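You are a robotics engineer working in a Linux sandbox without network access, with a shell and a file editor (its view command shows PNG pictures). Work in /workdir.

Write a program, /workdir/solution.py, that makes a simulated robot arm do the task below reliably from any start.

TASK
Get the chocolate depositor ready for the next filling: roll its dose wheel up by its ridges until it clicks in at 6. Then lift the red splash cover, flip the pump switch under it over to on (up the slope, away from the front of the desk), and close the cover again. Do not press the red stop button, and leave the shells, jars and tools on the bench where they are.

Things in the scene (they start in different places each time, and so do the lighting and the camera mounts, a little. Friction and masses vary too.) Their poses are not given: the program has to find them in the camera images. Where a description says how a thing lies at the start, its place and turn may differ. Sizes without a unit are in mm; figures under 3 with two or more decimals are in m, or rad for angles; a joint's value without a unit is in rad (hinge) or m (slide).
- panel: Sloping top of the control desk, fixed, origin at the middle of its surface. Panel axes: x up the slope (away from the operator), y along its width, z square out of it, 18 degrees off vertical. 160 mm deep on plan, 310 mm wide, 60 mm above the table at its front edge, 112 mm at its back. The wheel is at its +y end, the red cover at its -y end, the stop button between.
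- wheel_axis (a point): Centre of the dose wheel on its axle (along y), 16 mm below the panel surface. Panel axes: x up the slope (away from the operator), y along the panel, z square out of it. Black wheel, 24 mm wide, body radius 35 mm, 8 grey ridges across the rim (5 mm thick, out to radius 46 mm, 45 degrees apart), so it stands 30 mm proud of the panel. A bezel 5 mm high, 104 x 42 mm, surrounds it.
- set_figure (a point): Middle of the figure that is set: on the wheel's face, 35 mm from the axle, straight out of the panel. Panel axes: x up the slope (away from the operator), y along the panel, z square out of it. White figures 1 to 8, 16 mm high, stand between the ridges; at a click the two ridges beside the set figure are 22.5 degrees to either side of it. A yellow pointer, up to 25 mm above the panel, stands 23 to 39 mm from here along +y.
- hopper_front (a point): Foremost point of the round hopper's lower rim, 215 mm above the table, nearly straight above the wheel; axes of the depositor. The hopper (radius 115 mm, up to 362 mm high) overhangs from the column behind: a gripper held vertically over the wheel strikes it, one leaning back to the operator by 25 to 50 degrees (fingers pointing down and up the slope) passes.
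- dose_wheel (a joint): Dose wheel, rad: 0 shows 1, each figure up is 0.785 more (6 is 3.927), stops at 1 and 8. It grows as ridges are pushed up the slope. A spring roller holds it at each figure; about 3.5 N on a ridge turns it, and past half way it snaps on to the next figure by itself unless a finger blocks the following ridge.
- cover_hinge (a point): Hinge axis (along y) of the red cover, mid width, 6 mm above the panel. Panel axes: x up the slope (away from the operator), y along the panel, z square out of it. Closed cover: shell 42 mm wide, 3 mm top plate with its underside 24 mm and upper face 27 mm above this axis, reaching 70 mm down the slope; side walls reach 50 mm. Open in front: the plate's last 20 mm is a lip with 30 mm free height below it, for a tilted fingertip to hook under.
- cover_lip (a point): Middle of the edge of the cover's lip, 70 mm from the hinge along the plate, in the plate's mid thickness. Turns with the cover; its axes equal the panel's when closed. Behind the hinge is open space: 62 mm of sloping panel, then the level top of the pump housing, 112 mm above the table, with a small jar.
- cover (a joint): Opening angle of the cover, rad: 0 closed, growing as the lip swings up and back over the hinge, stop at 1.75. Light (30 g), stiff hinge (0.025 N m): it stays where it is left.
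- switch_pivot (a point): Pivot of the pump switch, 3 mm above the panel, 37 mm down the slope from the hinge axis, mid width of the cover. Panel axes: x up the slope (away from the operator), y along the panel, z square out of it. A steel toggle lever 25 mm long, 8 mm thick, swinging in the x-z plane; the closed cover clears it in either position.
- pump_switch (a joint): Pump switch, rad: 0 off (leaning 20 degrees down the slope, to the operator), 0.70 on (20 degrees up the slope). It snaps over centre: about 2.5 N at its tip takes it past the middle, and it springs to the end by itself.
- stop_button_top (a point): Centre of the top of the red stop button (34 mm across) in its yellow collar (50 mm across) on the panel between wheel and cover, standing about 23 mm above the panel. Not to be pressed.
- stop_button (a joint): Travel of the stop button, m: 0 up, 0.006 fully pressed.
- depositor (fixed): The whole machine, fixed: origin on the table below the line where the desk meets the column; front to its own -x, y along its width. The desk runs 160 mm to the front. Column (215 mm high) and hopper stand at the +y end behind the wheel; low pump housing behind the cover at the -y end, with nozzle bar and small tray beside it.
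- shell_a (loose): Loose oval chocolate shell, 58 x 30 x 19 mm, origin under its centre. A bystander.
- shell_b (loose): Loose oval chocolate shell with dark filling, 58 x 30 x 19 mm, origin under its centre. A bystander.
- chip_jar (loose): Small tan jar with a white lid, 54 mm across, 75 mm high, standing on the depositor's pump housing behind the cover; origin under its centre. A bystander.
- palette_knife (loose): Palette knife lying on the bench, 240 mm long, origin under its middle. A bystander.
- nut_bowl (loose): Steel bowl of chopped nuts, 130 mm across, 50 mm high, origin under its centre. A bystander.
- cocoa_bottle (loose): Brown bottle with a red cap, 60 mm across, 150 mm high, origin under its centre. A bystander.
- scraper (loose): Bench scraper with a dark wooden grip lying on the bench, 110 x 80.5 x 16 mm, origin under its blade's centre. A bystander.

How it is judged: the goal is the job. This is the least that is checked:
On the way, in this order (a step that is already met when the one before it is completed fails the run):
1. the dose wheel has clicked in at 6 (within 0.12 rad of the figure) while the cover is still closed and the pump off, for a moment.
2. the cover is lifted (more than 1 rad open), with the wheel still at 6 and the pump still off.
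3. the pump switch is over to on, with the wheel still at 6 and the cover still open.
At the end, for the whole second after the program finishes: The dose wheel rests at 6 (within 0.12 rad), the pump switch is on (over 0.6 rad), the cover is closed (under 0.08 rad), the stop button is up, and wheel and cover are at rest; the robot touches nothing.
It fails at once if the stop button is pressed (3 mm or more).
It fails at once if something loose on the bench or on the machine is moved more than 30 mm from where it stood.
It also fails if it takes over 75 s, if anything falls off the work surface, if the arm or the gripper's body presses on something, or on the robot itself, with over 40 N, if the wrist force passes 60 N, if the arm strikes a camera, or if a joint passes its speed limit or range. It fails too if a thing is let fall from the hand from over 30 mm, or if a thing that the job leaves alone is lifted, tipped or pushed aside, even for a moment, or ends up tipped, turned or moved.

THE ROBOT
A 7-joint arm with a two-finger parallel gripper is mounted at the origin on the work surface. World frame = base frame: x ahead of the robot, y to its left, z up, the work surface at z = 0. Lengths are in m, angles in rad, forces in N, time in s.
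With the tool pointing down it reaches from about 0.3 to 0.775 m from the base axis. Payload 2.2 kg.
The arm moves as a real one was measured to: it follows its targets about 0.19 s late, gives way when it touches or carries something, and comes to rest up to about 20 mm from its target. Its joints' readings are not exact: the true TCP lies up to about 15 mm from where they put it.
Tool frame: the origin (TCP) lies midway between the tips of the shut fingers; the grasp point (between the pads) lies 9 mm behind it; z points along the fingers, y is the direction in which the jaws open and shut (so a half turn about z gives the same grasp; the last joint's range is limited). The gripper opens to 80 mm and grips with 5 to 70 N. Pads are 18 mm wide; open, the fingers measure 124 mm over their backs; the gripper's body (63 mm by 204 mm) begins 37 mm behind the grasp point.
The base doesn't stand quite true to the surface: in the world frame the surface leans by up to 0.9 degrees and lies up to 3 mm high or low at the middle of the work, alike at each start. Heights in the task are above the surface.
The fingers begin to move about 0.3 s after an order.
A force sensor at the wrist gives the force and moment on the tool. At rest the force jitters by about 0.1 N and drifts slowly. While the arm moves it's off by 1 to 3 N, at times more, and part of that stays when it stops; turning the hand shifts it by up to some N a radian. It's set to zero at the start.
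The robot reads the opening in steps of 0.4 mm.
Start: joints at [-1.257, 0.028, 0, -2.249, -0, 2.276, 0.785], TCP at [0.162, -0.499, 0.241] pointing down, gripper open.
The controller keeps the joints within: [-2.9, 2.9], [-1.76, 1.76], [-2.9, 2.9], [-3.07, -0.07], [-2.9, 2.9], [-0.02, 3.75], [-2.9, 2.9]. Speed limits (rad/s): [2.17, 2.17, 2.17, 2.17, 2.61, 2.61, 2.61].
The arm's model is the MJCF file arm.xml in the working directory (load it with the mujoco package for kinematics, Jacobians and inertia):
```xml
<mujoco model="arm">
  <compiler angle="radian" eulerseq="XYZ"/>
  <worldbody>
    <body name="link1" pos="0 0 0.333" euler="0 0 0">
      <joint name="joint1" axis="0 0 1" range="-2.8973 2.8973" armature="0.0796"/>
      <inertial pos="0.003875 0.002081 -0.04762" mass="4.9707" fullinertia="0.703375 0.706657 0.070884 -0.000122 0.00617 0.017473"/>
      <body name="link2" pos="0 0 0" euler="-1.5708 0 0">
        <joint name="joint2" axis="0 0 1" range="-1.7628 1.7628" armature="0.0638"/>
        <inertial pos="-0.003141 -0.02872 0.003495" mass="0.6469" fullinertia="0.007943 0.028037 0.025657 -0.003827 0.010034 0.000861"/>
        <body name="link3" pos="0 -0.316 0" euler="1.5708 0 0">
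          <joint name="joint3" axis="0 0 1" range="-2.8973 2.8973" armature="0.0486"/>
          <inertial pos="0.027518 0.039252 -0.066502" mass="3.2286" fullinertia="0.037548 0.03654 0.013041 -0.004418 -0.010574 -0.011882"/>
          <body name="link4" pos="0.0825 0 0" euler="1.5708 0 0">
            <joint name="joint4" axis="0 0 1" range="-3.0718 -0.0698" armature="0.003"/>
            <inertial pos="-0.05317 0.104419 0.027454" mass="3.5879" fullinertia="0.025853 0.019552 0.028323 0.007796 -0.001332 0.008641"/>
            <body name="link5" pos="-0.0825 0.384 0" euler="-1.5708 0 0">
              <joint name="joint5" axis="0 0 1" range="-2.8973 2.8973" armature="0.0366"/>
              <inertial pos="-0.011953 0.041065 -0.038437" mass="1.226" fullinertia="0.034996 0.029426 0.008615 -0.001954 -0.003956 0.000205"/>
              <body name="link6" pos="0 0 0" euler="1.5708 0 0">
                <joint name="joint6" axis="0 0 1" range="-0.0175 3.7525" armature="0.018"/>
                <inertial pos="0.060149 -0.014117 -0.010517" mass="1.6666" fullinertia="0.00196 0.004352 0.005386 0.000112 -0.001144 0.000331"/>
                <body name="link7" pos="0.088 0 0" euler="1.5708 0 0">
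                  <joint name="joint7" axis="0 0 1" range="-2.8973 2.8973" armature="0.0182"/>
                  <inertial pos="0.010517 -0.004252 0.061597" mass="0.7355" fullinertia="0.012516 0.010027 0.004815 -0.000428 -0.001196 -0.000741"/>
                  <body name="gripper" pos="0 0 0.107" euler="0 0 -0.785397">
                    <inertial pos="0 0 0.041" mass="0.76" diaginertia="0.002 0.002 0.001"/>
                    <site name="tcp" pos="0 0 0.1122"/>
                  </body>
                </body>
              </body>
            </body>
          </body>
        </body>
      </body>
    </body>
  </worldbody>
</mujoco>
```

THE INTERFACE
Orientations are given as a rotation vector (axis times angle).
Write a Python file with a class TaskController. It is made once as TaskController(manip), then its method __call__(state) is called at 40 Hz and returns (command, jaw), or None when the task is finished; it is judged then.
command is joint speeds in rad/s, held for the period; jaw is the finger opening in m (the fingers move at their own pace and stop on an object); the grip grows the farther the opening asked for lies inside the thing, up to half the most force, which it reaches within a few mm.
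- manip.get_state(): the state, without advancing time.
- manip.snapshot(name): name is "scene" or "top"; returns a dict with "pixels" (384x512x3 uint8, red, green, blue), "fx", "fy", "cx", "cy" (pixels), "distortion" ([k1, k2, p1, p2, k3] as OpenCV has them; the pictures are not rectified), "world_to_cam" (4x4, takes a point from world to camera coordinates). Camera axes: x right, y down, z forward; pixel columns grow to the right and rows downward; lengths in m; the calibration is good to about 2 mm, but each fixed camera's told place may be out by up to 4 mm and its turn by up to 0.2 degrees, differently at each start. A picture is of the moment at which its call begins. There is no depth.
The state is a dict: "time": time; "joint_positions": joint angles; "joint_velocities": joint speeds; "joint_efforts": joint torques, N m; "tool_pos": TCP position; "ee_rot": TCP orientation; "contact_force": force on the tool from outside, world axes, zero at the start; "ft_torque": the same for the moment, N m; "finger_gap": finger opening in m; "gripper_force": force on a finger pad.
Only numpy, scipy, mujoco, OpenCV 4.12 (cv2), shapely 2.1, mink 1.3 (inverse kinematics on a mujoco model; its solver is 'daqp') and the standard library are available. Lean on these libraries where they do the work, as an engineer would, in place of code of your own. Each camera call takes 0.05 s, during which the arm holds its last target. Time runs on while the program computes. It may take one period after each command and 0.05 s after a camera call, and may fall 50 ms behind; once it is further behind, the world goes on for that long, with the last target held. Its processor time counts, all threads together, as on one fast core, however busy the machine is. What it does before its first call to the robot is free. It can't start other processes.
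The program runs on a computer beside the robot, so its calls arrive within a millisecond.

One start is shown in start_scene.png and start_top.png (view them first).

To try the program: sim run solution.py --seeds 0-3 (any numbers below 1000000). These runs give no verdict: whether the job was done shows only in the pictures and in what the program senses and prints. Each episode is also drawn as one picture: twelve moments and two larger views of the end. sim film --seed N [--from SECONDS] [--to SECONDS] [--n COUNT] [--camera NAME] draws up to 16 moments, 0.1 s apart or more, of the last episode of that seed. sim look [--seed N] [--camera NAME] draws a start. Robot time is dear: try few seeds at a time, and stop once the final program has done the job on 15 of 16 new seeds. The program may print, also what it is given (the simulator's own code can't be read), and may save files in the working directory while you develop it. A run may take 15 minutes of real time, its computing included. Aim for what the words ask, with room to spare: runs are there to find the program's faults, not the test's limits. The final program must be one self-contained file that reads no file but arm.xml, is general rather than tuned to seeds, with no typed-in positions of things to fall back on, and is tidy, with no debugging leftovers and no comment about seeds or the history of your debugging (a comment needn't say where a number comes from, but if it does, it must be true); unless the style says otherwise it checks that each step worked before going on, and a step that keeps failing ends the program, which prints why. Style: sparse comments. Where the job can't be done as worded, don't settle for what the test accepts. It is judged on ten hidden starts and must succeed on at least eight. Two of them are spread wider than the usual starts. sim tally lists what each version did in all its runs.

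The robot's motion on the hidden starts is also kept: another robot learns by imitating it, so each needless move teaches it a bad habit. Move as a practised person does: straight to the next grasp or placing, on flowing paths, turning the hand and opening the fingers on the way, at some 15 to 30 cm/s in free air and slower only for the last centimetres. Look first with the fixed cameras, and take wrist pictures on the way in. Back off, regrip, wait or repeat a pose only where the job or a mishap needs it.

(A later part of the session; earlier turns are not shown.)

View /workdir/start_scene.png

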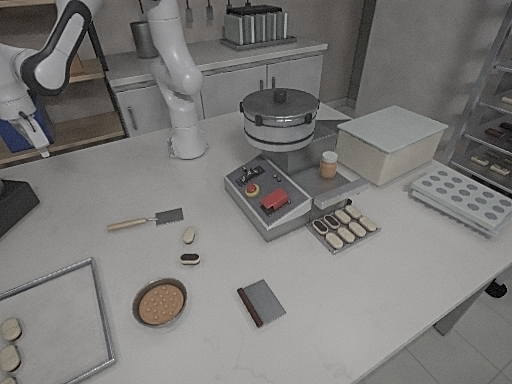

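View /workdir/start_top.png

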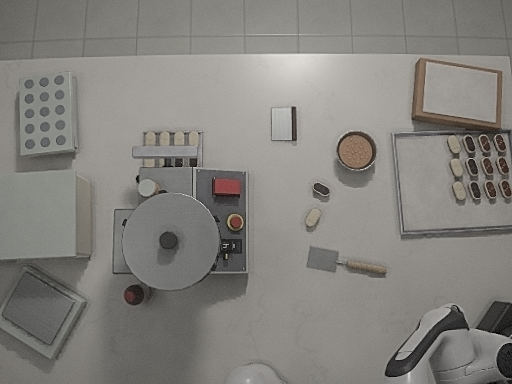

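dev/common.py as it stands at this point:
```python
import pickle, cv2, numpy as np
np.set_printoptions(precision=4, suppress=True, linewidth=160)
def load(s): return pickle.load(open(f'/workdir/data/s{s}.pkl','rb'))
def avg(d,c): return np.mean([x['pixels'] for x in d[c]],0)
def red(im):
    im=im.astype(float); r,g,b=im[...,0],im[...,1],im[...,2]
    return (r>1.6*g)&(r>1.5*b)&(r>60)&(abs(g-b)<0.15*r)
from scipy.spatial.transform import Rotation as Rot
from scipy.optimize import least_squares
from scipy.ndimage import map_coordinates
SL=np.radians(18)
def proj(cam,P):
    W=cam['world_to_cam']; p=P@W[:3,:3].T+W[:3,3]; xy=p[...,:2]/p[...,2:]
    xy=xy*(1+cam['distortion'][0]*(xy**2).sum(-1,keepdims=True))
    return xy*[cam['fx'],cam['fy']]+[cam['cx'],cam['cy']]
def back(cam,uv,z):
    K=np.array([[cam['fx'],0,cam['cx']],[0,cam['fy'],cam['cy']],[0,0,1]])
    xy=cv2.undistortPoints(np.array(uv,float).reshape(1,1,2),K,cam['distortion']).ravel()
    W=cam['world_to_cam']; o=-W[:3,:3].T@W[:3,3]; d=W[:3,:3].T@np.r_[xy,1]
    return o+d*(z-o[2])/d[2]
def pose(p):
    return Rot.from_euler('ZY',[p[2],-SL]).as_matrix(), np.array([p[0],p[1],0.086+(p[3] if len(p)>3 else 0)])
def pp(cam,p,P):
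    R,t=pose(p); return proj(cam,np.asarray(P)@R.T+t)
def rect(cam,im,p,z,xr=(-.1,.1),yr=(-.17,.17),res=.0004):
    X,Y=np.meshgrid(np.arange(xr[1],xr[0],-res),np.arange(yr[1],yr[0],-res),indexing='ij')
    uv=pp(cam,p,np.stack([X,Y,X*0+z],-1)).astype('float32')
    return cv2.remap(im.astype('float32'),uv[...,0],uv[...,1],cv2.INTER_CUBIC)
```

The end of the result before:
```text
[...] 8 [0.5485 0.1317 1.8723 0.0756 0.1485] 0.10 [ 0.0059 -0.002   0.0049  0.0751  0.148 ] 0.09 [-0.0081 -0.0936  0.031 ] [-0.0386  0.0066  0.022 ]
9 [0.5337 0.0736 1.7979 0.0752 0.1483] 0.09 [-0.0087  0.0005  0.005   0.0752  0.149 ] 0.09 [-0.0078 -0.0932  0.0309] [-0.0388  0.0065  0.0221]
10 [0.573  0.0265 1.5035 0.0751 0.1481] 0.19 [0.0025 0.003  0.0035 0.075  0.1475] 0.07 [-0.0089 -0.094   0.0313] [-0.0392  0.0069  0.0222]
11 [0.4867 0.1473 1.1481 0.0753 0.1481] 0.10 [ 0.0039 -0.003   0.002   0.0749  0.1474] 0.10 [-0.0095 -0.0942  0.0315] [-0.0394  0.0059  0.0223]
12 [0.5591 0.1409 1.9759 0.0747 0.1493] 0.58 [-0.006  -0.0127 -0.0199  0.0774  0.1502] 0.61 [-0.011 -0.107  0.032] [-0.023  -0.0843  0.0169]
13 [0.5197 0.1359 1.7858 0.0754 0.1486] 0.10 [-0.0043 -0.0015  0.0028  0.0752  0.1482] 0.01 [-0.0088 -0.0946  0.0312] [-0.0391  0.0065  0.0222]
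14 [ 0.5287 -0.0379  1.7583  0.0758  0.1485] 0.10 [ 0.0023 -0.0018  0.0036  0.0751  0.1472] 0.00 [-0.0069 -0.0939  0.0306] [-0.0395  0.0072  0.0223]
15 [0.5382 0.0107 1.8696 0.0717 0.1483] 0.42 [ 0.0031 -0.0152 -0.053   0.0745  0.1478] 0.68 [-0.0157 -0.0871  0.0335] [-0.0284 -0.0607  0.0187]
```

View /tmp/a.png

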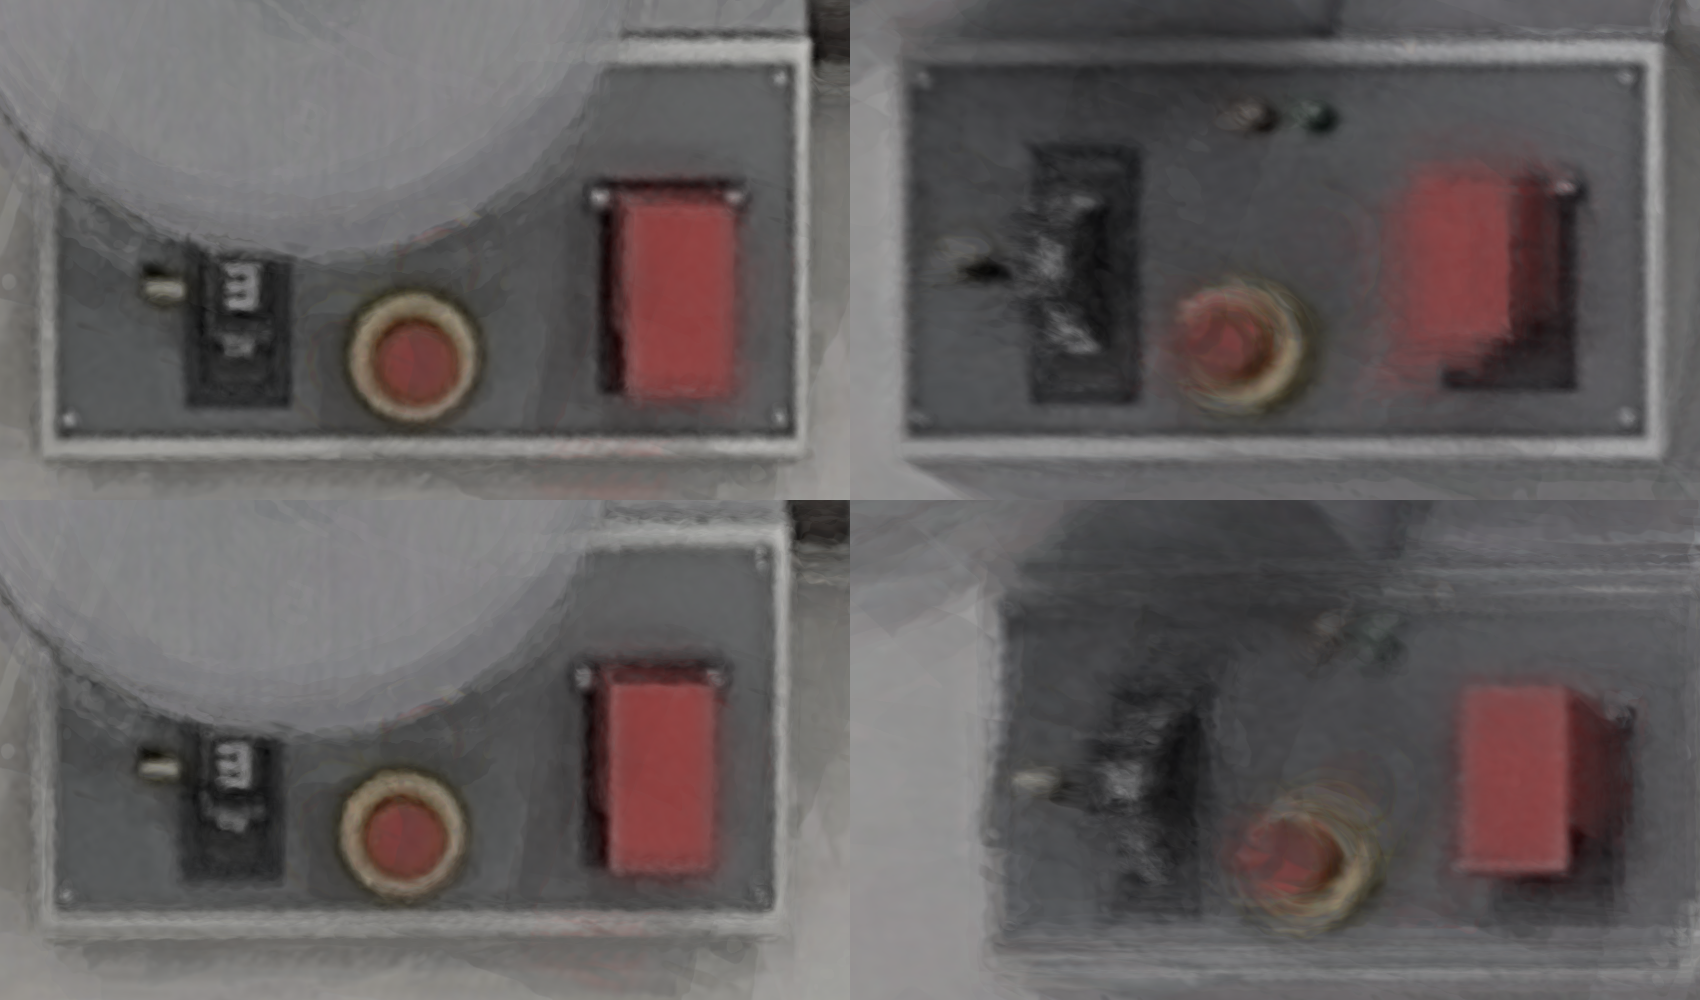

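```bash
cd /workdir/dev; cat > explore.py <<'E'
import pickle, numpy as np, mujoco, mink
from scipy.spatial.transform import Rotation as Rot, Slerp
POSE=pickle.load(open('dev/poses.pkl','rb'))[0]['top']
R=Rot.from_euler('ZY',[POSE[2],-np.radians(18)]).as_matrix(); T=np.array([POSE[0],POSE[1],.086])
def ori(lean):
    a=np.radians(lean-18); z=np.array([np.sin(a),0,-np.cos(a)]); y=np.array([0,1.,0])
    return R@np.c_[np.cross(y,z),y,z]
class TaskController:
    def __init__(s,m):
        s.m=m; s.model=mujoco.MjModel.from_xml_path('arm.xml'); s.cfg=mink.Configuration(s.model)
        s.task=mink.FrameTask('tcp','site',1.,.3,lm_damping=1e-3); s.post=mink.PostureTask(s.model,.005)
        s.g=s.run(); s.log=[]; s.pics=[]; s.jaw=0.
    def __call__(s,st):
        s.st=st
        c=next(s.g,None)
        if c is None:
            pickle.dump((s.log,s.pics),open('data/explore.pkl','wb')); return None
        s.log.append(dict(st,cmd=c,qd=s.cfg.q.copy(),tgt=s.tgt.copy())); s.tgt=s.tgt+c*.025
        return c,s.jaw
    def step(s,p,Rm):
        s.task.set_target(mink.SE3.from_rotation_and_translation(mink.SO3.from_matrix(Rm),p))
        v=mink.solve_ik(s.cfg,[s.task,s.post],.025,'daqp'); s.cfg.integrate_inplace(v,.025); return v
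    def move(s,p,lean,dur,wait=.8,pic=True):
        X=s.cfg.get_transform_frame_to_world('tcp','site'); p0=X.translation(); sl=Slerp([0,1],Rot.from_matrix([X.rotation().as_matrix(),ori(lean)]))
        p=R@(np.array(p)/1000)+T; n=int(dur*40)
        for i in range(1,n+1):
            u=i/n; u=u**3*(10-15*u+6*u*u); yield s.step(p0+(p-p0)*u,sl(min(u,1)).as_matrix())
        for i in range(int(wait*40)): yield np.zeros(7)
        if pic: s.pics.append((s.m.get_state(),s.m.snapshot('top'),s.m.snapshot('scene')))
    def run(s):
        q=s.st['joint_positions']; s.cfg.update(q); s.post.set_target(np.array([0,.3,0,-2,0,2.3,.785])); s.tgt=q.copy()
        s.pics.append((s.m.get_state(),s.m.snapshot('top'),s.m.snapshot('scene')))
        yield from s.move([-160,75,110],20,3)
        yield from s.move([-90,75,65],40,1.2)
        yield from s.move([-70,75,60],50,1.)
        yield from s.move([-100,75,60],50,1.5)
        yield from s.move([-70,75,60],50,1.5)
        s.jaw=.03
        yield from s.move([-70,75,70],50,1.)
        s.jaw=0
        yield from s.move([-100,-95,70],55,1.5)
        yield from s.move([-60,-95,80],30,1.)
        yield from s.move([-120,-95,120],60,1.)
E
cd ..; sim run dev/explore.py --seeds 0; ls -t pics | head -2
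cd dev; python -c "
from common import *
log,pics=pickle.load(open('../data/explore.pkl','rb'))
T=[]
for c in (1,2):
  for st in pics:
    cam=st[c]; p=st[0]['tool_pos']; u=proj(cam,p); x,y=np.round(u).astype(int)
    im=cv2.copyMakeBorder(cam['pixels'],100,100,100,100,0)[y+60:y+140,x+60:x+140]
    im=cv2.resize(im,None,fx=5,fy=5,interpolation=cv2.INTER_CUBIC)[...,::-1].copy()
    cv2.circle(im,tuple(((u-[x,y]+40)*5+2).astype(int)),3,(0,255,0),-1); T.append(im)
cv2.imwrite('/tmp/a.png',np.vstack([np.hstack(T[i:i+5]) for i in range(0,20,5)]))
"
```

View /tmp/a.png

```text
seed 0: ran (22.26 s, 0.06 s of it while the program computed)
  peaks (forces smoothed over 0.04 s; joint_speed as a share of its limit): {'wrist_N': 1.35, 'joint_speed': 0.34}
seed 0 drawn, picture: /workdir/pics/film_17_0.png
1 run
film_17_0.png
look_51.png
```

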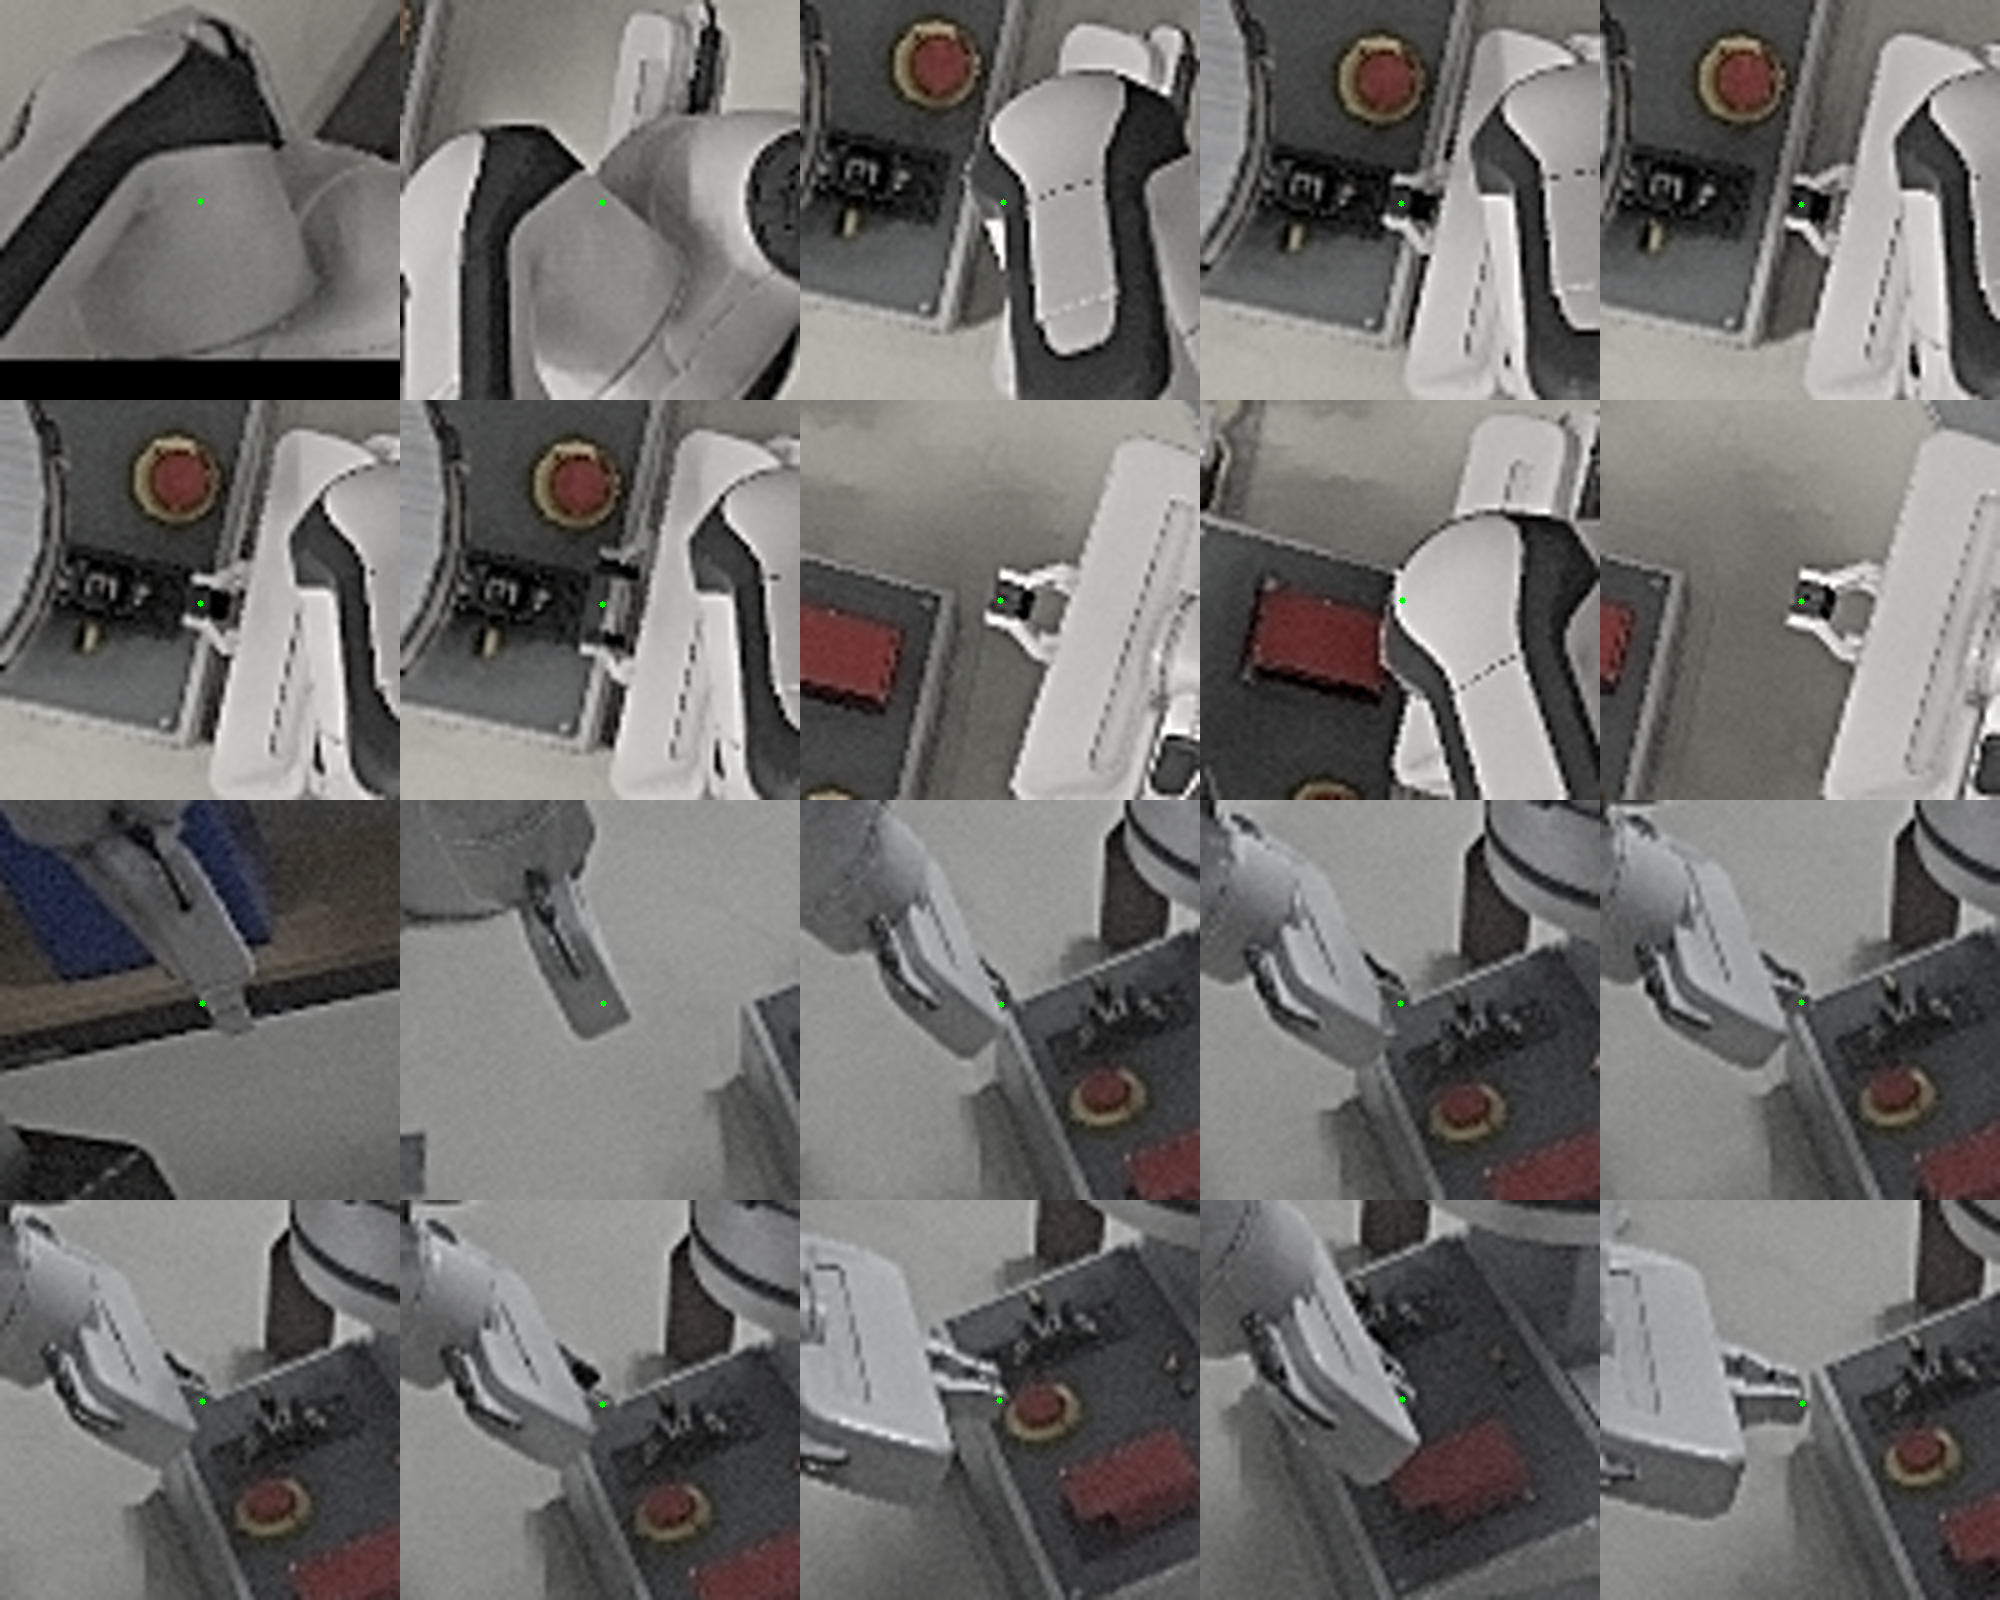

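```bash
cd /workdir/dev; python -c "import matplotlib" ; cat >> common.py <<'E'
import mujoco
M=mujoco.MjModel.from_xml_path('/workdir/arm.xml'); D=mujoco.MjData(M)
def fk(q):
    D.qpos[:]=q; D.qvel[:]=0; mujoco.mj_forward(M,D); J=np.zeros((6,7)); mujoco.mj_jacSite(M,D,J[:3],J[3:],0)
    return D.site_xpos[0].copy(),D.site_xmat[0].reshape(3,3).copy(),J,D.qfrc_bias.copy()
def plot(t,panels,fn='/tmp/a.png',W=1800,H=220,marks=()):
    out=[]; cols=[(0,0,220),(0,150,0),(220,0,0),(0,160,200),(200,0,200),(160,160,0),(0,0,0)]
    for name,Y in panels:
        Y=np.asarray(Y).reshape(len(t),-1); im=np.full((H,W,3),255,'uint8'); lo,hi=np.nanmin(Y),np.nanmax(Y); hi+=1e-9
        fx=lambda t_:60+(t_-t[0])/(t[-1]-t[0])*(W-70); fy=lambda y:H-15-(y-lo)/(hi-lo)*(H-30)
        st=10**np.floor(np.log10((hi-lo)/3)); st*=1 if (hi-lo)/st<8 else 2 if (hi-lo)/st<16 else 5
        for y in np.arange(np.ceil(lo/st)*st,hi,st): cv2.line(im,(60,int(fy(y))),(W,int(fy(y))),(225,)*3); cv2.putText(im,'%g'%round(y,6),(2,int(fy(y))+4),0,.4,(0,0,0))
        for x in np.arange(np.ceil(t[0]),t[-1]): cv2.line(im,(int(fx(x)),0),(int(fx(x)),H),(225,)*3); cv2.putText(im,'%d'%x,(int(fx(x)),H-3),0,.4,(0,0,0))
        for k in range(Y.shape[1]): cv2.polylines(im,[np.c_[fx(t),fy(Y[:,k])].astype('int32')],False,cols[k%7],1,cv2.LINE_AA)
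        cv2.putText(im,name,(70,14),0,.5,(0,0,0)); cv2.line(im,(0,H-1),(W,H-1),(0,0,0)); out.append(im)
    cv2.imwrite(fn,np.vstack(out))
E
cat > dyn.py <<'E'
from common import *
log,pics=pickle.load(open('../data/explore.pkl','rb'))
g=lambda k:np.array([l[k] for l in log]); t=g('time'); q=g('joint_positions'); v=g('joint_velocities'); tg=g('tgt'); tau=g('joint_efforts')
F=[fk(x) for x in q]; G=np.array([f[3] for f in F]); P=np.array([f[0] for f in F]); Pt=np.array([fk(x)[0] for x in tg])
print(abs(P-g('tool_pos')).max(), q[-100], q[250])
plot(t,[('q',q),('err',tg-q),('tcp err mm',(Pt-P)*1e3),('tau-g',tau-G),('F',g('contact_force')),('v',v),('gap',g('finger_gap'))])
E
python dyn.py
```

View /tmp/a.png

View /workdir/pics/film_17_0.png

```text
3.8268990588744e-06 [-0.6054  0.4286  0.601  -2.0271  0.8157  2.3813  1.9086] [-0.5933  0.0927  0.5721 -2.594   1.2216  2.4121  1.4994]
Traceback (most recent call last):
  File "<string>", line 1, in <module>
    import matplotlib
ModuleNotFoundError: No module named 'matplotlib'
```

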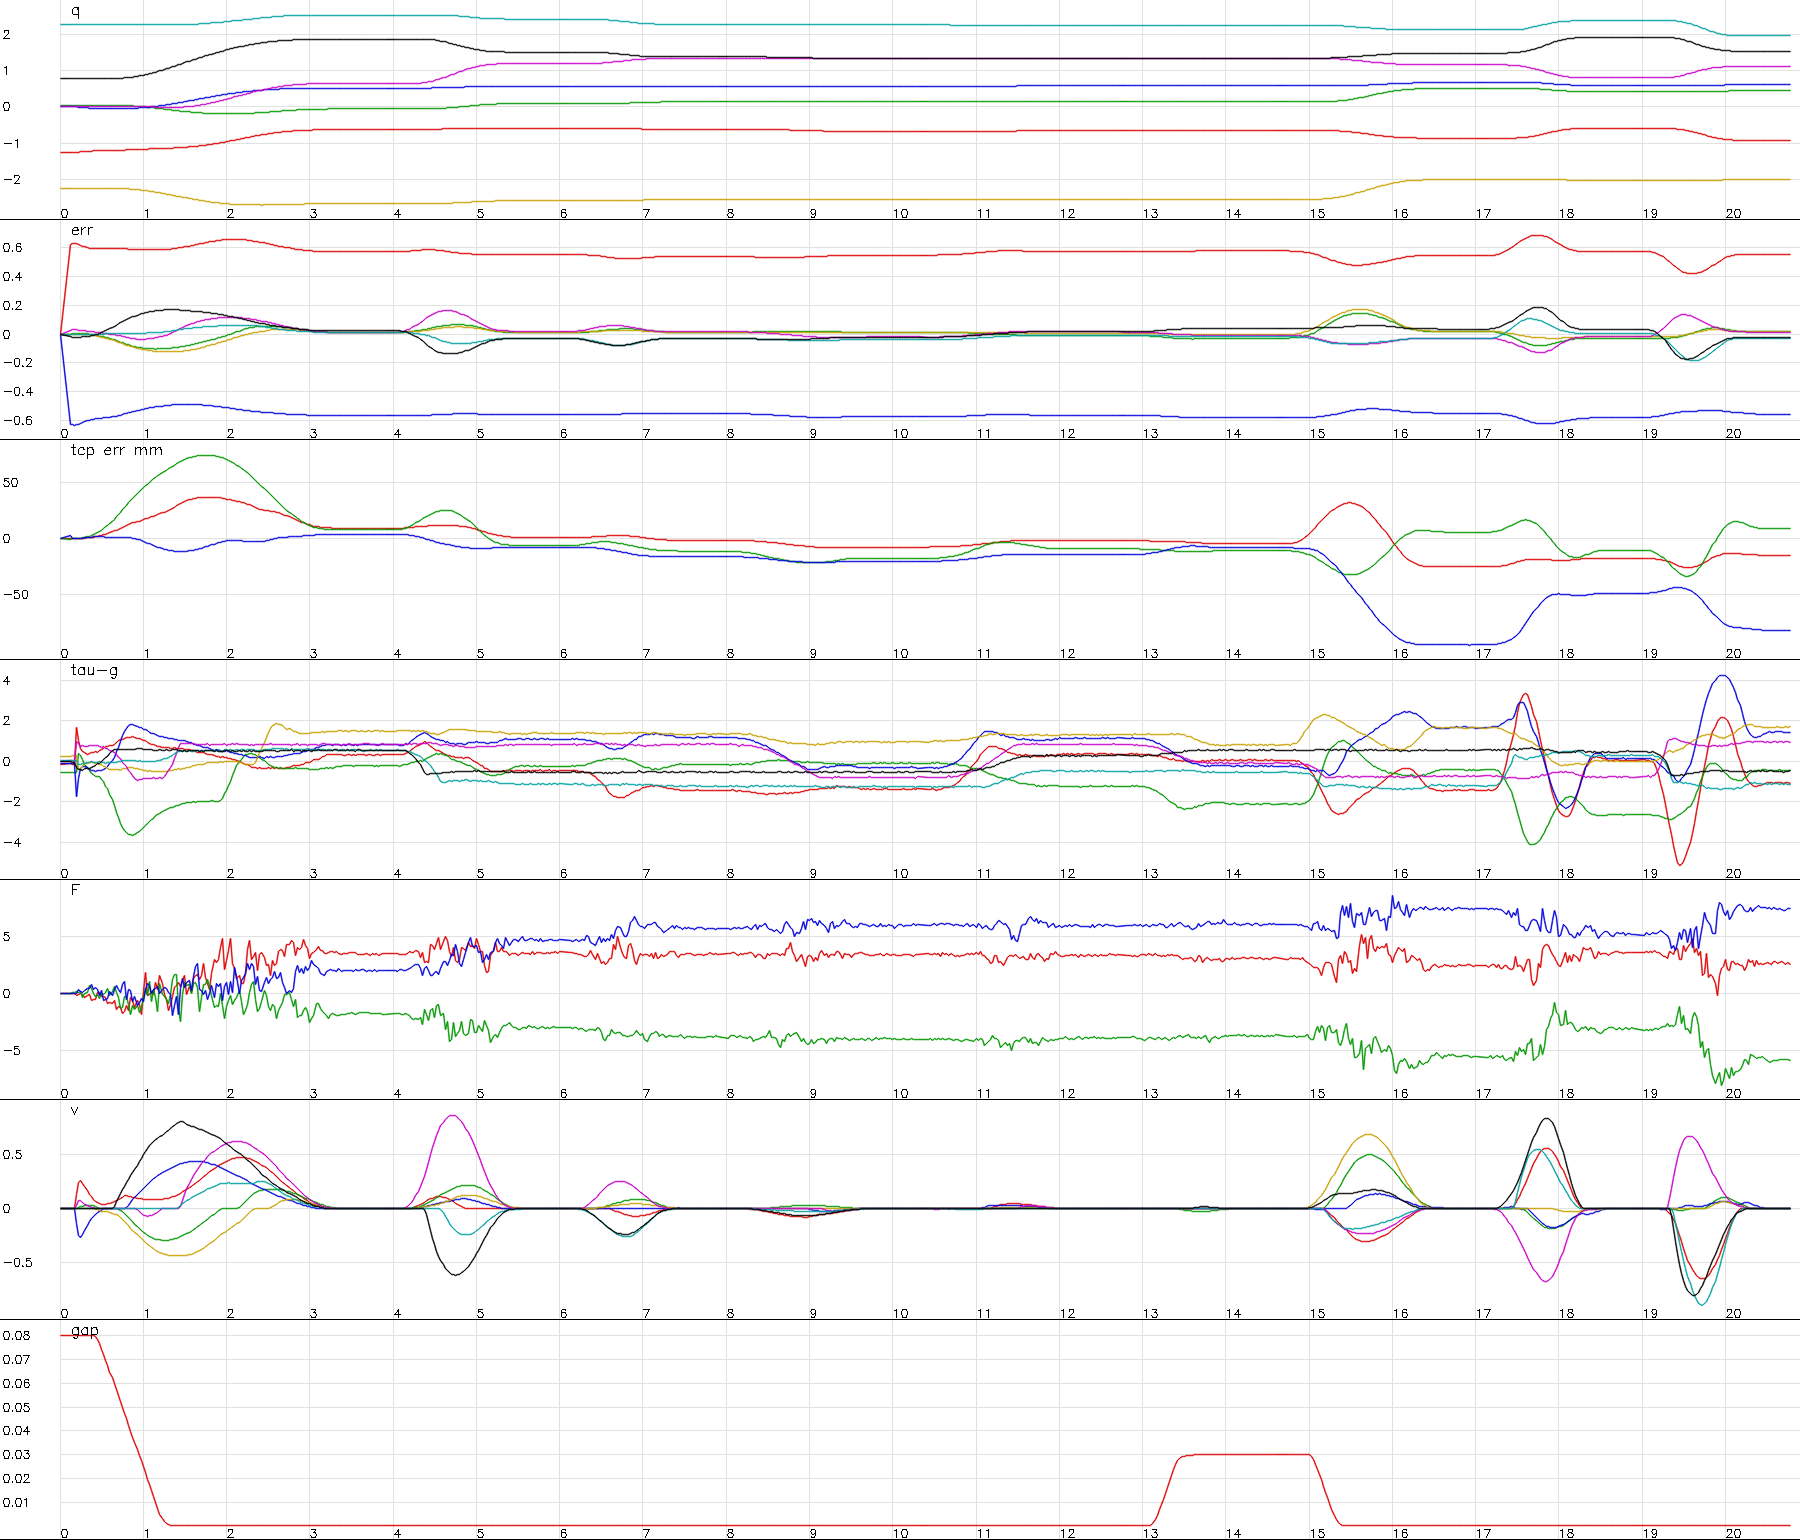

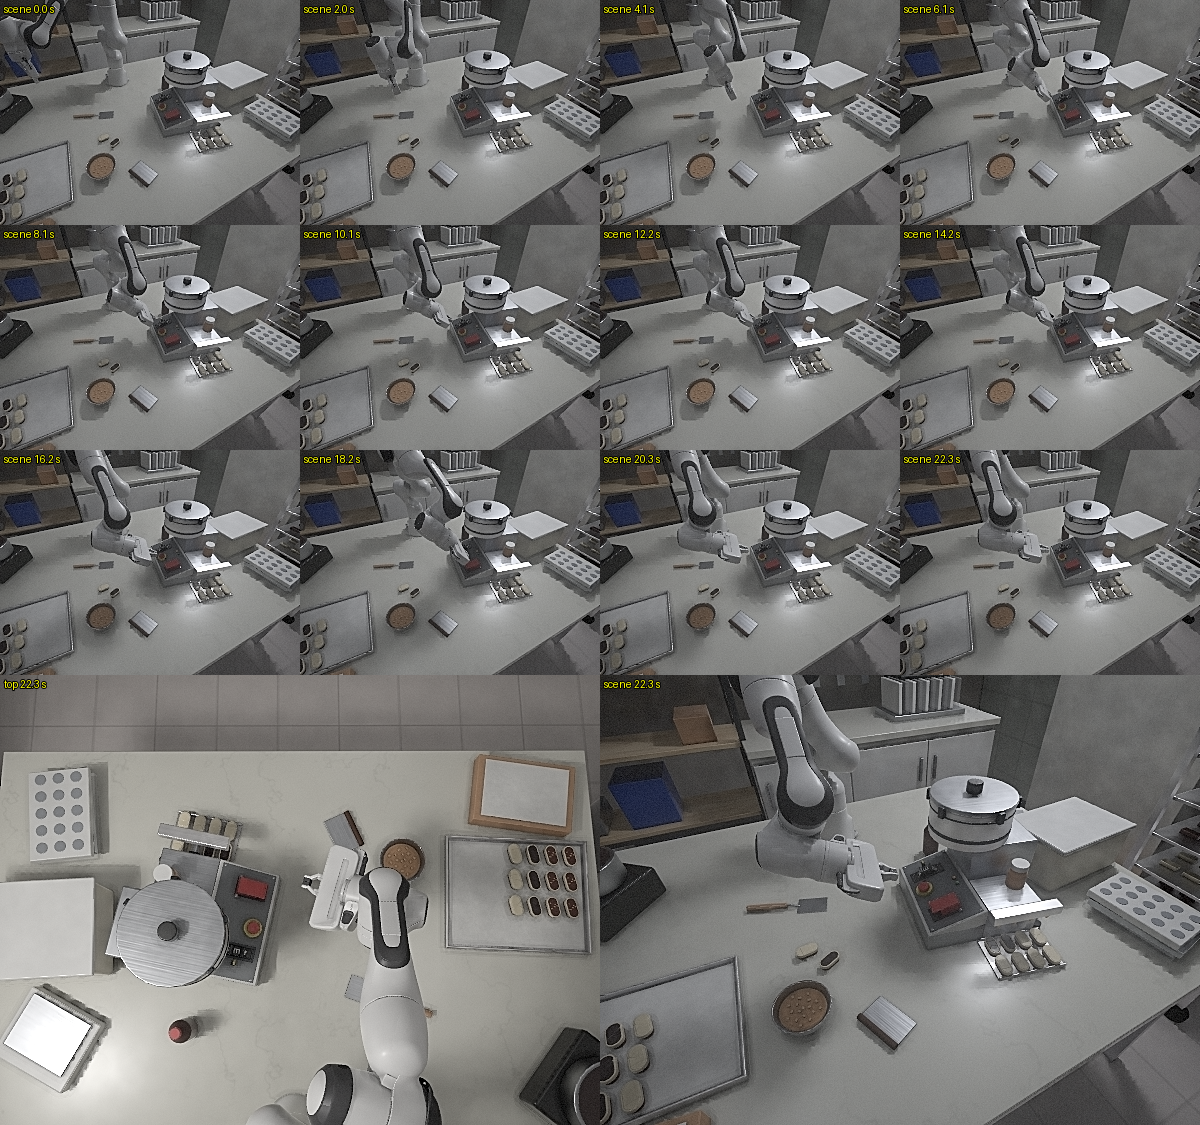

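```bash
cd /workdir/dev; cat >> dyn.py <<'E'
cmd=g('cmd'); print(cmd[:8]); print(np.diff(t)[:10])
lim=np.array([2.17]*4+[2.61]*3)
JJ=np.array([f[2] for f in F]); y=tau-G; m=np.arange(30,len(t))
for dl in [0,.5,1,1.5,2,3]:
    tgd=np.array([np.interp(np.arange(len(t))-dl,np.arange(len(t)),tg[:,j]) for j in range(7)]).T
    def pred(p):
        e=tgd-q-np.r_[p[18],0,p[19],0,p[20],p[21],p[22]]
        Kx=np.r_[[p[14]]*3,[p[15]]*3]; Dx=np.r_[[p[16]]*3,[p[17]]*3]
        return p[:7]*e-p[7:14]*v+np.einsum('nij,ni->nj',JJ,Kx*np.einsum('nij,nj->ni',JJ,e)-Dx*np.einsum('nij,nj->ni',JJ,v))+p[23:30]
    p0=np.r_[40,30,50,25,35,25,10,4,6,5,5,3,2,1,400,15,37,2,.56,-.56,0,0,0,np.zeros(7)]
    r=least_squares(lambda p:(pred(p)-y)[m].ravel(),p0,loss='soft_l1',f_scale=.1); print(dl,r.x,r.fun.reshape(-1,7).std(0))
E
python dyn.py
```

```text
3.8268990588744e-06 [-0.6054  0.4286  0.601  -2.0271  0.8157  2.3813  1.9086] [-0.5933  0.0927  0.5721 -2.594   1.2216  2.4121  1.4994]
[[ 25.0257   0.0061 -25.1107   0.0081   1.0331  -0.0053  -0.7451]
 [  0.0868   0.2972  -0.1006   0.001    0.1704  -0.012   -0.1213]
 [  0.0086  -0.0033  -0.005   -0.0048  -0.0011   0.0001   0.006 ]
 [  0.0038  -0.0075   0.0026  -0.0093  -0.0049   0.0006   0.0136]
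 [  0.0061  -0.0122   0.0043  -0.015   -0.0079   0.001    0.022 ]
 [  0.0088  -0.0179   0.0064  -0.022   -0.0116   0.0014   0.0323]
 [  0.0121  -0.0245   0.0088  -0.0302  -0.0159   0.0019   0.0443]
 [  0.0157  -0.032    0.0116  -0.0394  -0.0207   0.0025   0.0579]]
[0.125 0.025 0.025 0.025 0.025 0.025 0.025 0.025 0.025 0.025]
0 [ 41.8672  44.2172  38.2926  14.0787  35.0021  28.2531  14.131    6.9639   9.9498   7.5339   3.8508   5.3942   4.5004   2.3581 216.9986   4.5218  34.9748
   0.7931   0.5887  -0.5904  -0.0131  -0.006   -0.0632   0.9134  -0.5483  -0.2125   0.2549  -0.7741  -0.2624  -1.2612] [0.3128 0.2388 0.3523 0.3034 0.2833 0.2476 0.1628]
0.5 [ 43.2358  44.5287  38.7962  15.0153  35.4299  28.421   14.1456   6.964    9.701    7.1401   4.1275   5.0717   4.2003   2.2049 234.0939   4.9068  35.1152
   0.8813   0.5868  -0.5884  -0.0147  -0.0058  -0.0632   0.8978  -0.5293  -0.1416   0.1736  -0.8871  -0.2497  -1.2946] [0.2654 0.2056 0.3156 0.2677 0.2316 0.213  0.1395]
1 [ 44.5135  44.5955  39.1568  15.6672  35.7185  28.6256  14.1527   6.9385   9.3788   6.7143   4.3486   4.7166   3.8788   2.0474 253.9597   5.2645  35.2144
   0.9706   0.5849  -0.5865  -0.0163  -0.0056  -0.0654   0.8747  -0.5092  -0.0672   0.0882  -1.0053  -0.2339  -1.3678] [0.2151 0.1759 0.2752 0.2303 0.1794 0.1814 0.117 ]
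1.5 [ 45.7921  44.4793  39.0991  15.7066  35.8709  28.8328  14.1223   6.8451   8.9819   6.2052   4.4092   4.321    3.5407   1.885  274.7923   5.6474  34.9225
   1.0394   0.5834  -0.585   -0.0171  -0.0053  -0.069    0.8628  -0.4951  -0.0018   0.019   -1.1024  -0.2074  -1.4678] [0.1696 0.1548 0.2364 0.197  0.1357 0.1579 0.0968]
2 [ 47.3314  44.2767  38.4032  14.9443  36.036   29.1228  14.0725   6.7539   8.5779   5.5712   4.3036   3.9389   3.2625   1.7365 297.6443   6.101   34.4638
   1.0615   0.582   -0.5837  -0.0178  -0.005   -0.0736   0.8708  -0.4837   0.0756  -0.0405  -1.2046  -0.1773  -1.5959] [0.1254 0.1447 0.2016 0.1689 0.1005 0.1415 0.077 ]
3 [ 48.7478  44.7413  37.8844  13.2045  36.1528  30.1021  14.1527   6.1894   7.9065   4.4671   3.783    3.0404   2.7761   1.4514 332.19     6.5838  31.1149
   0.9785   0.5792  -0.5815  -0.021   -0.0063  -0.0761   0.8186  -0.42     0.1816  -0.1934  -1.4235  -0.199   -1.7091] [0.1321 0.1535 0.1693 0.1508 0.1003 0.1387 0.0519]
```

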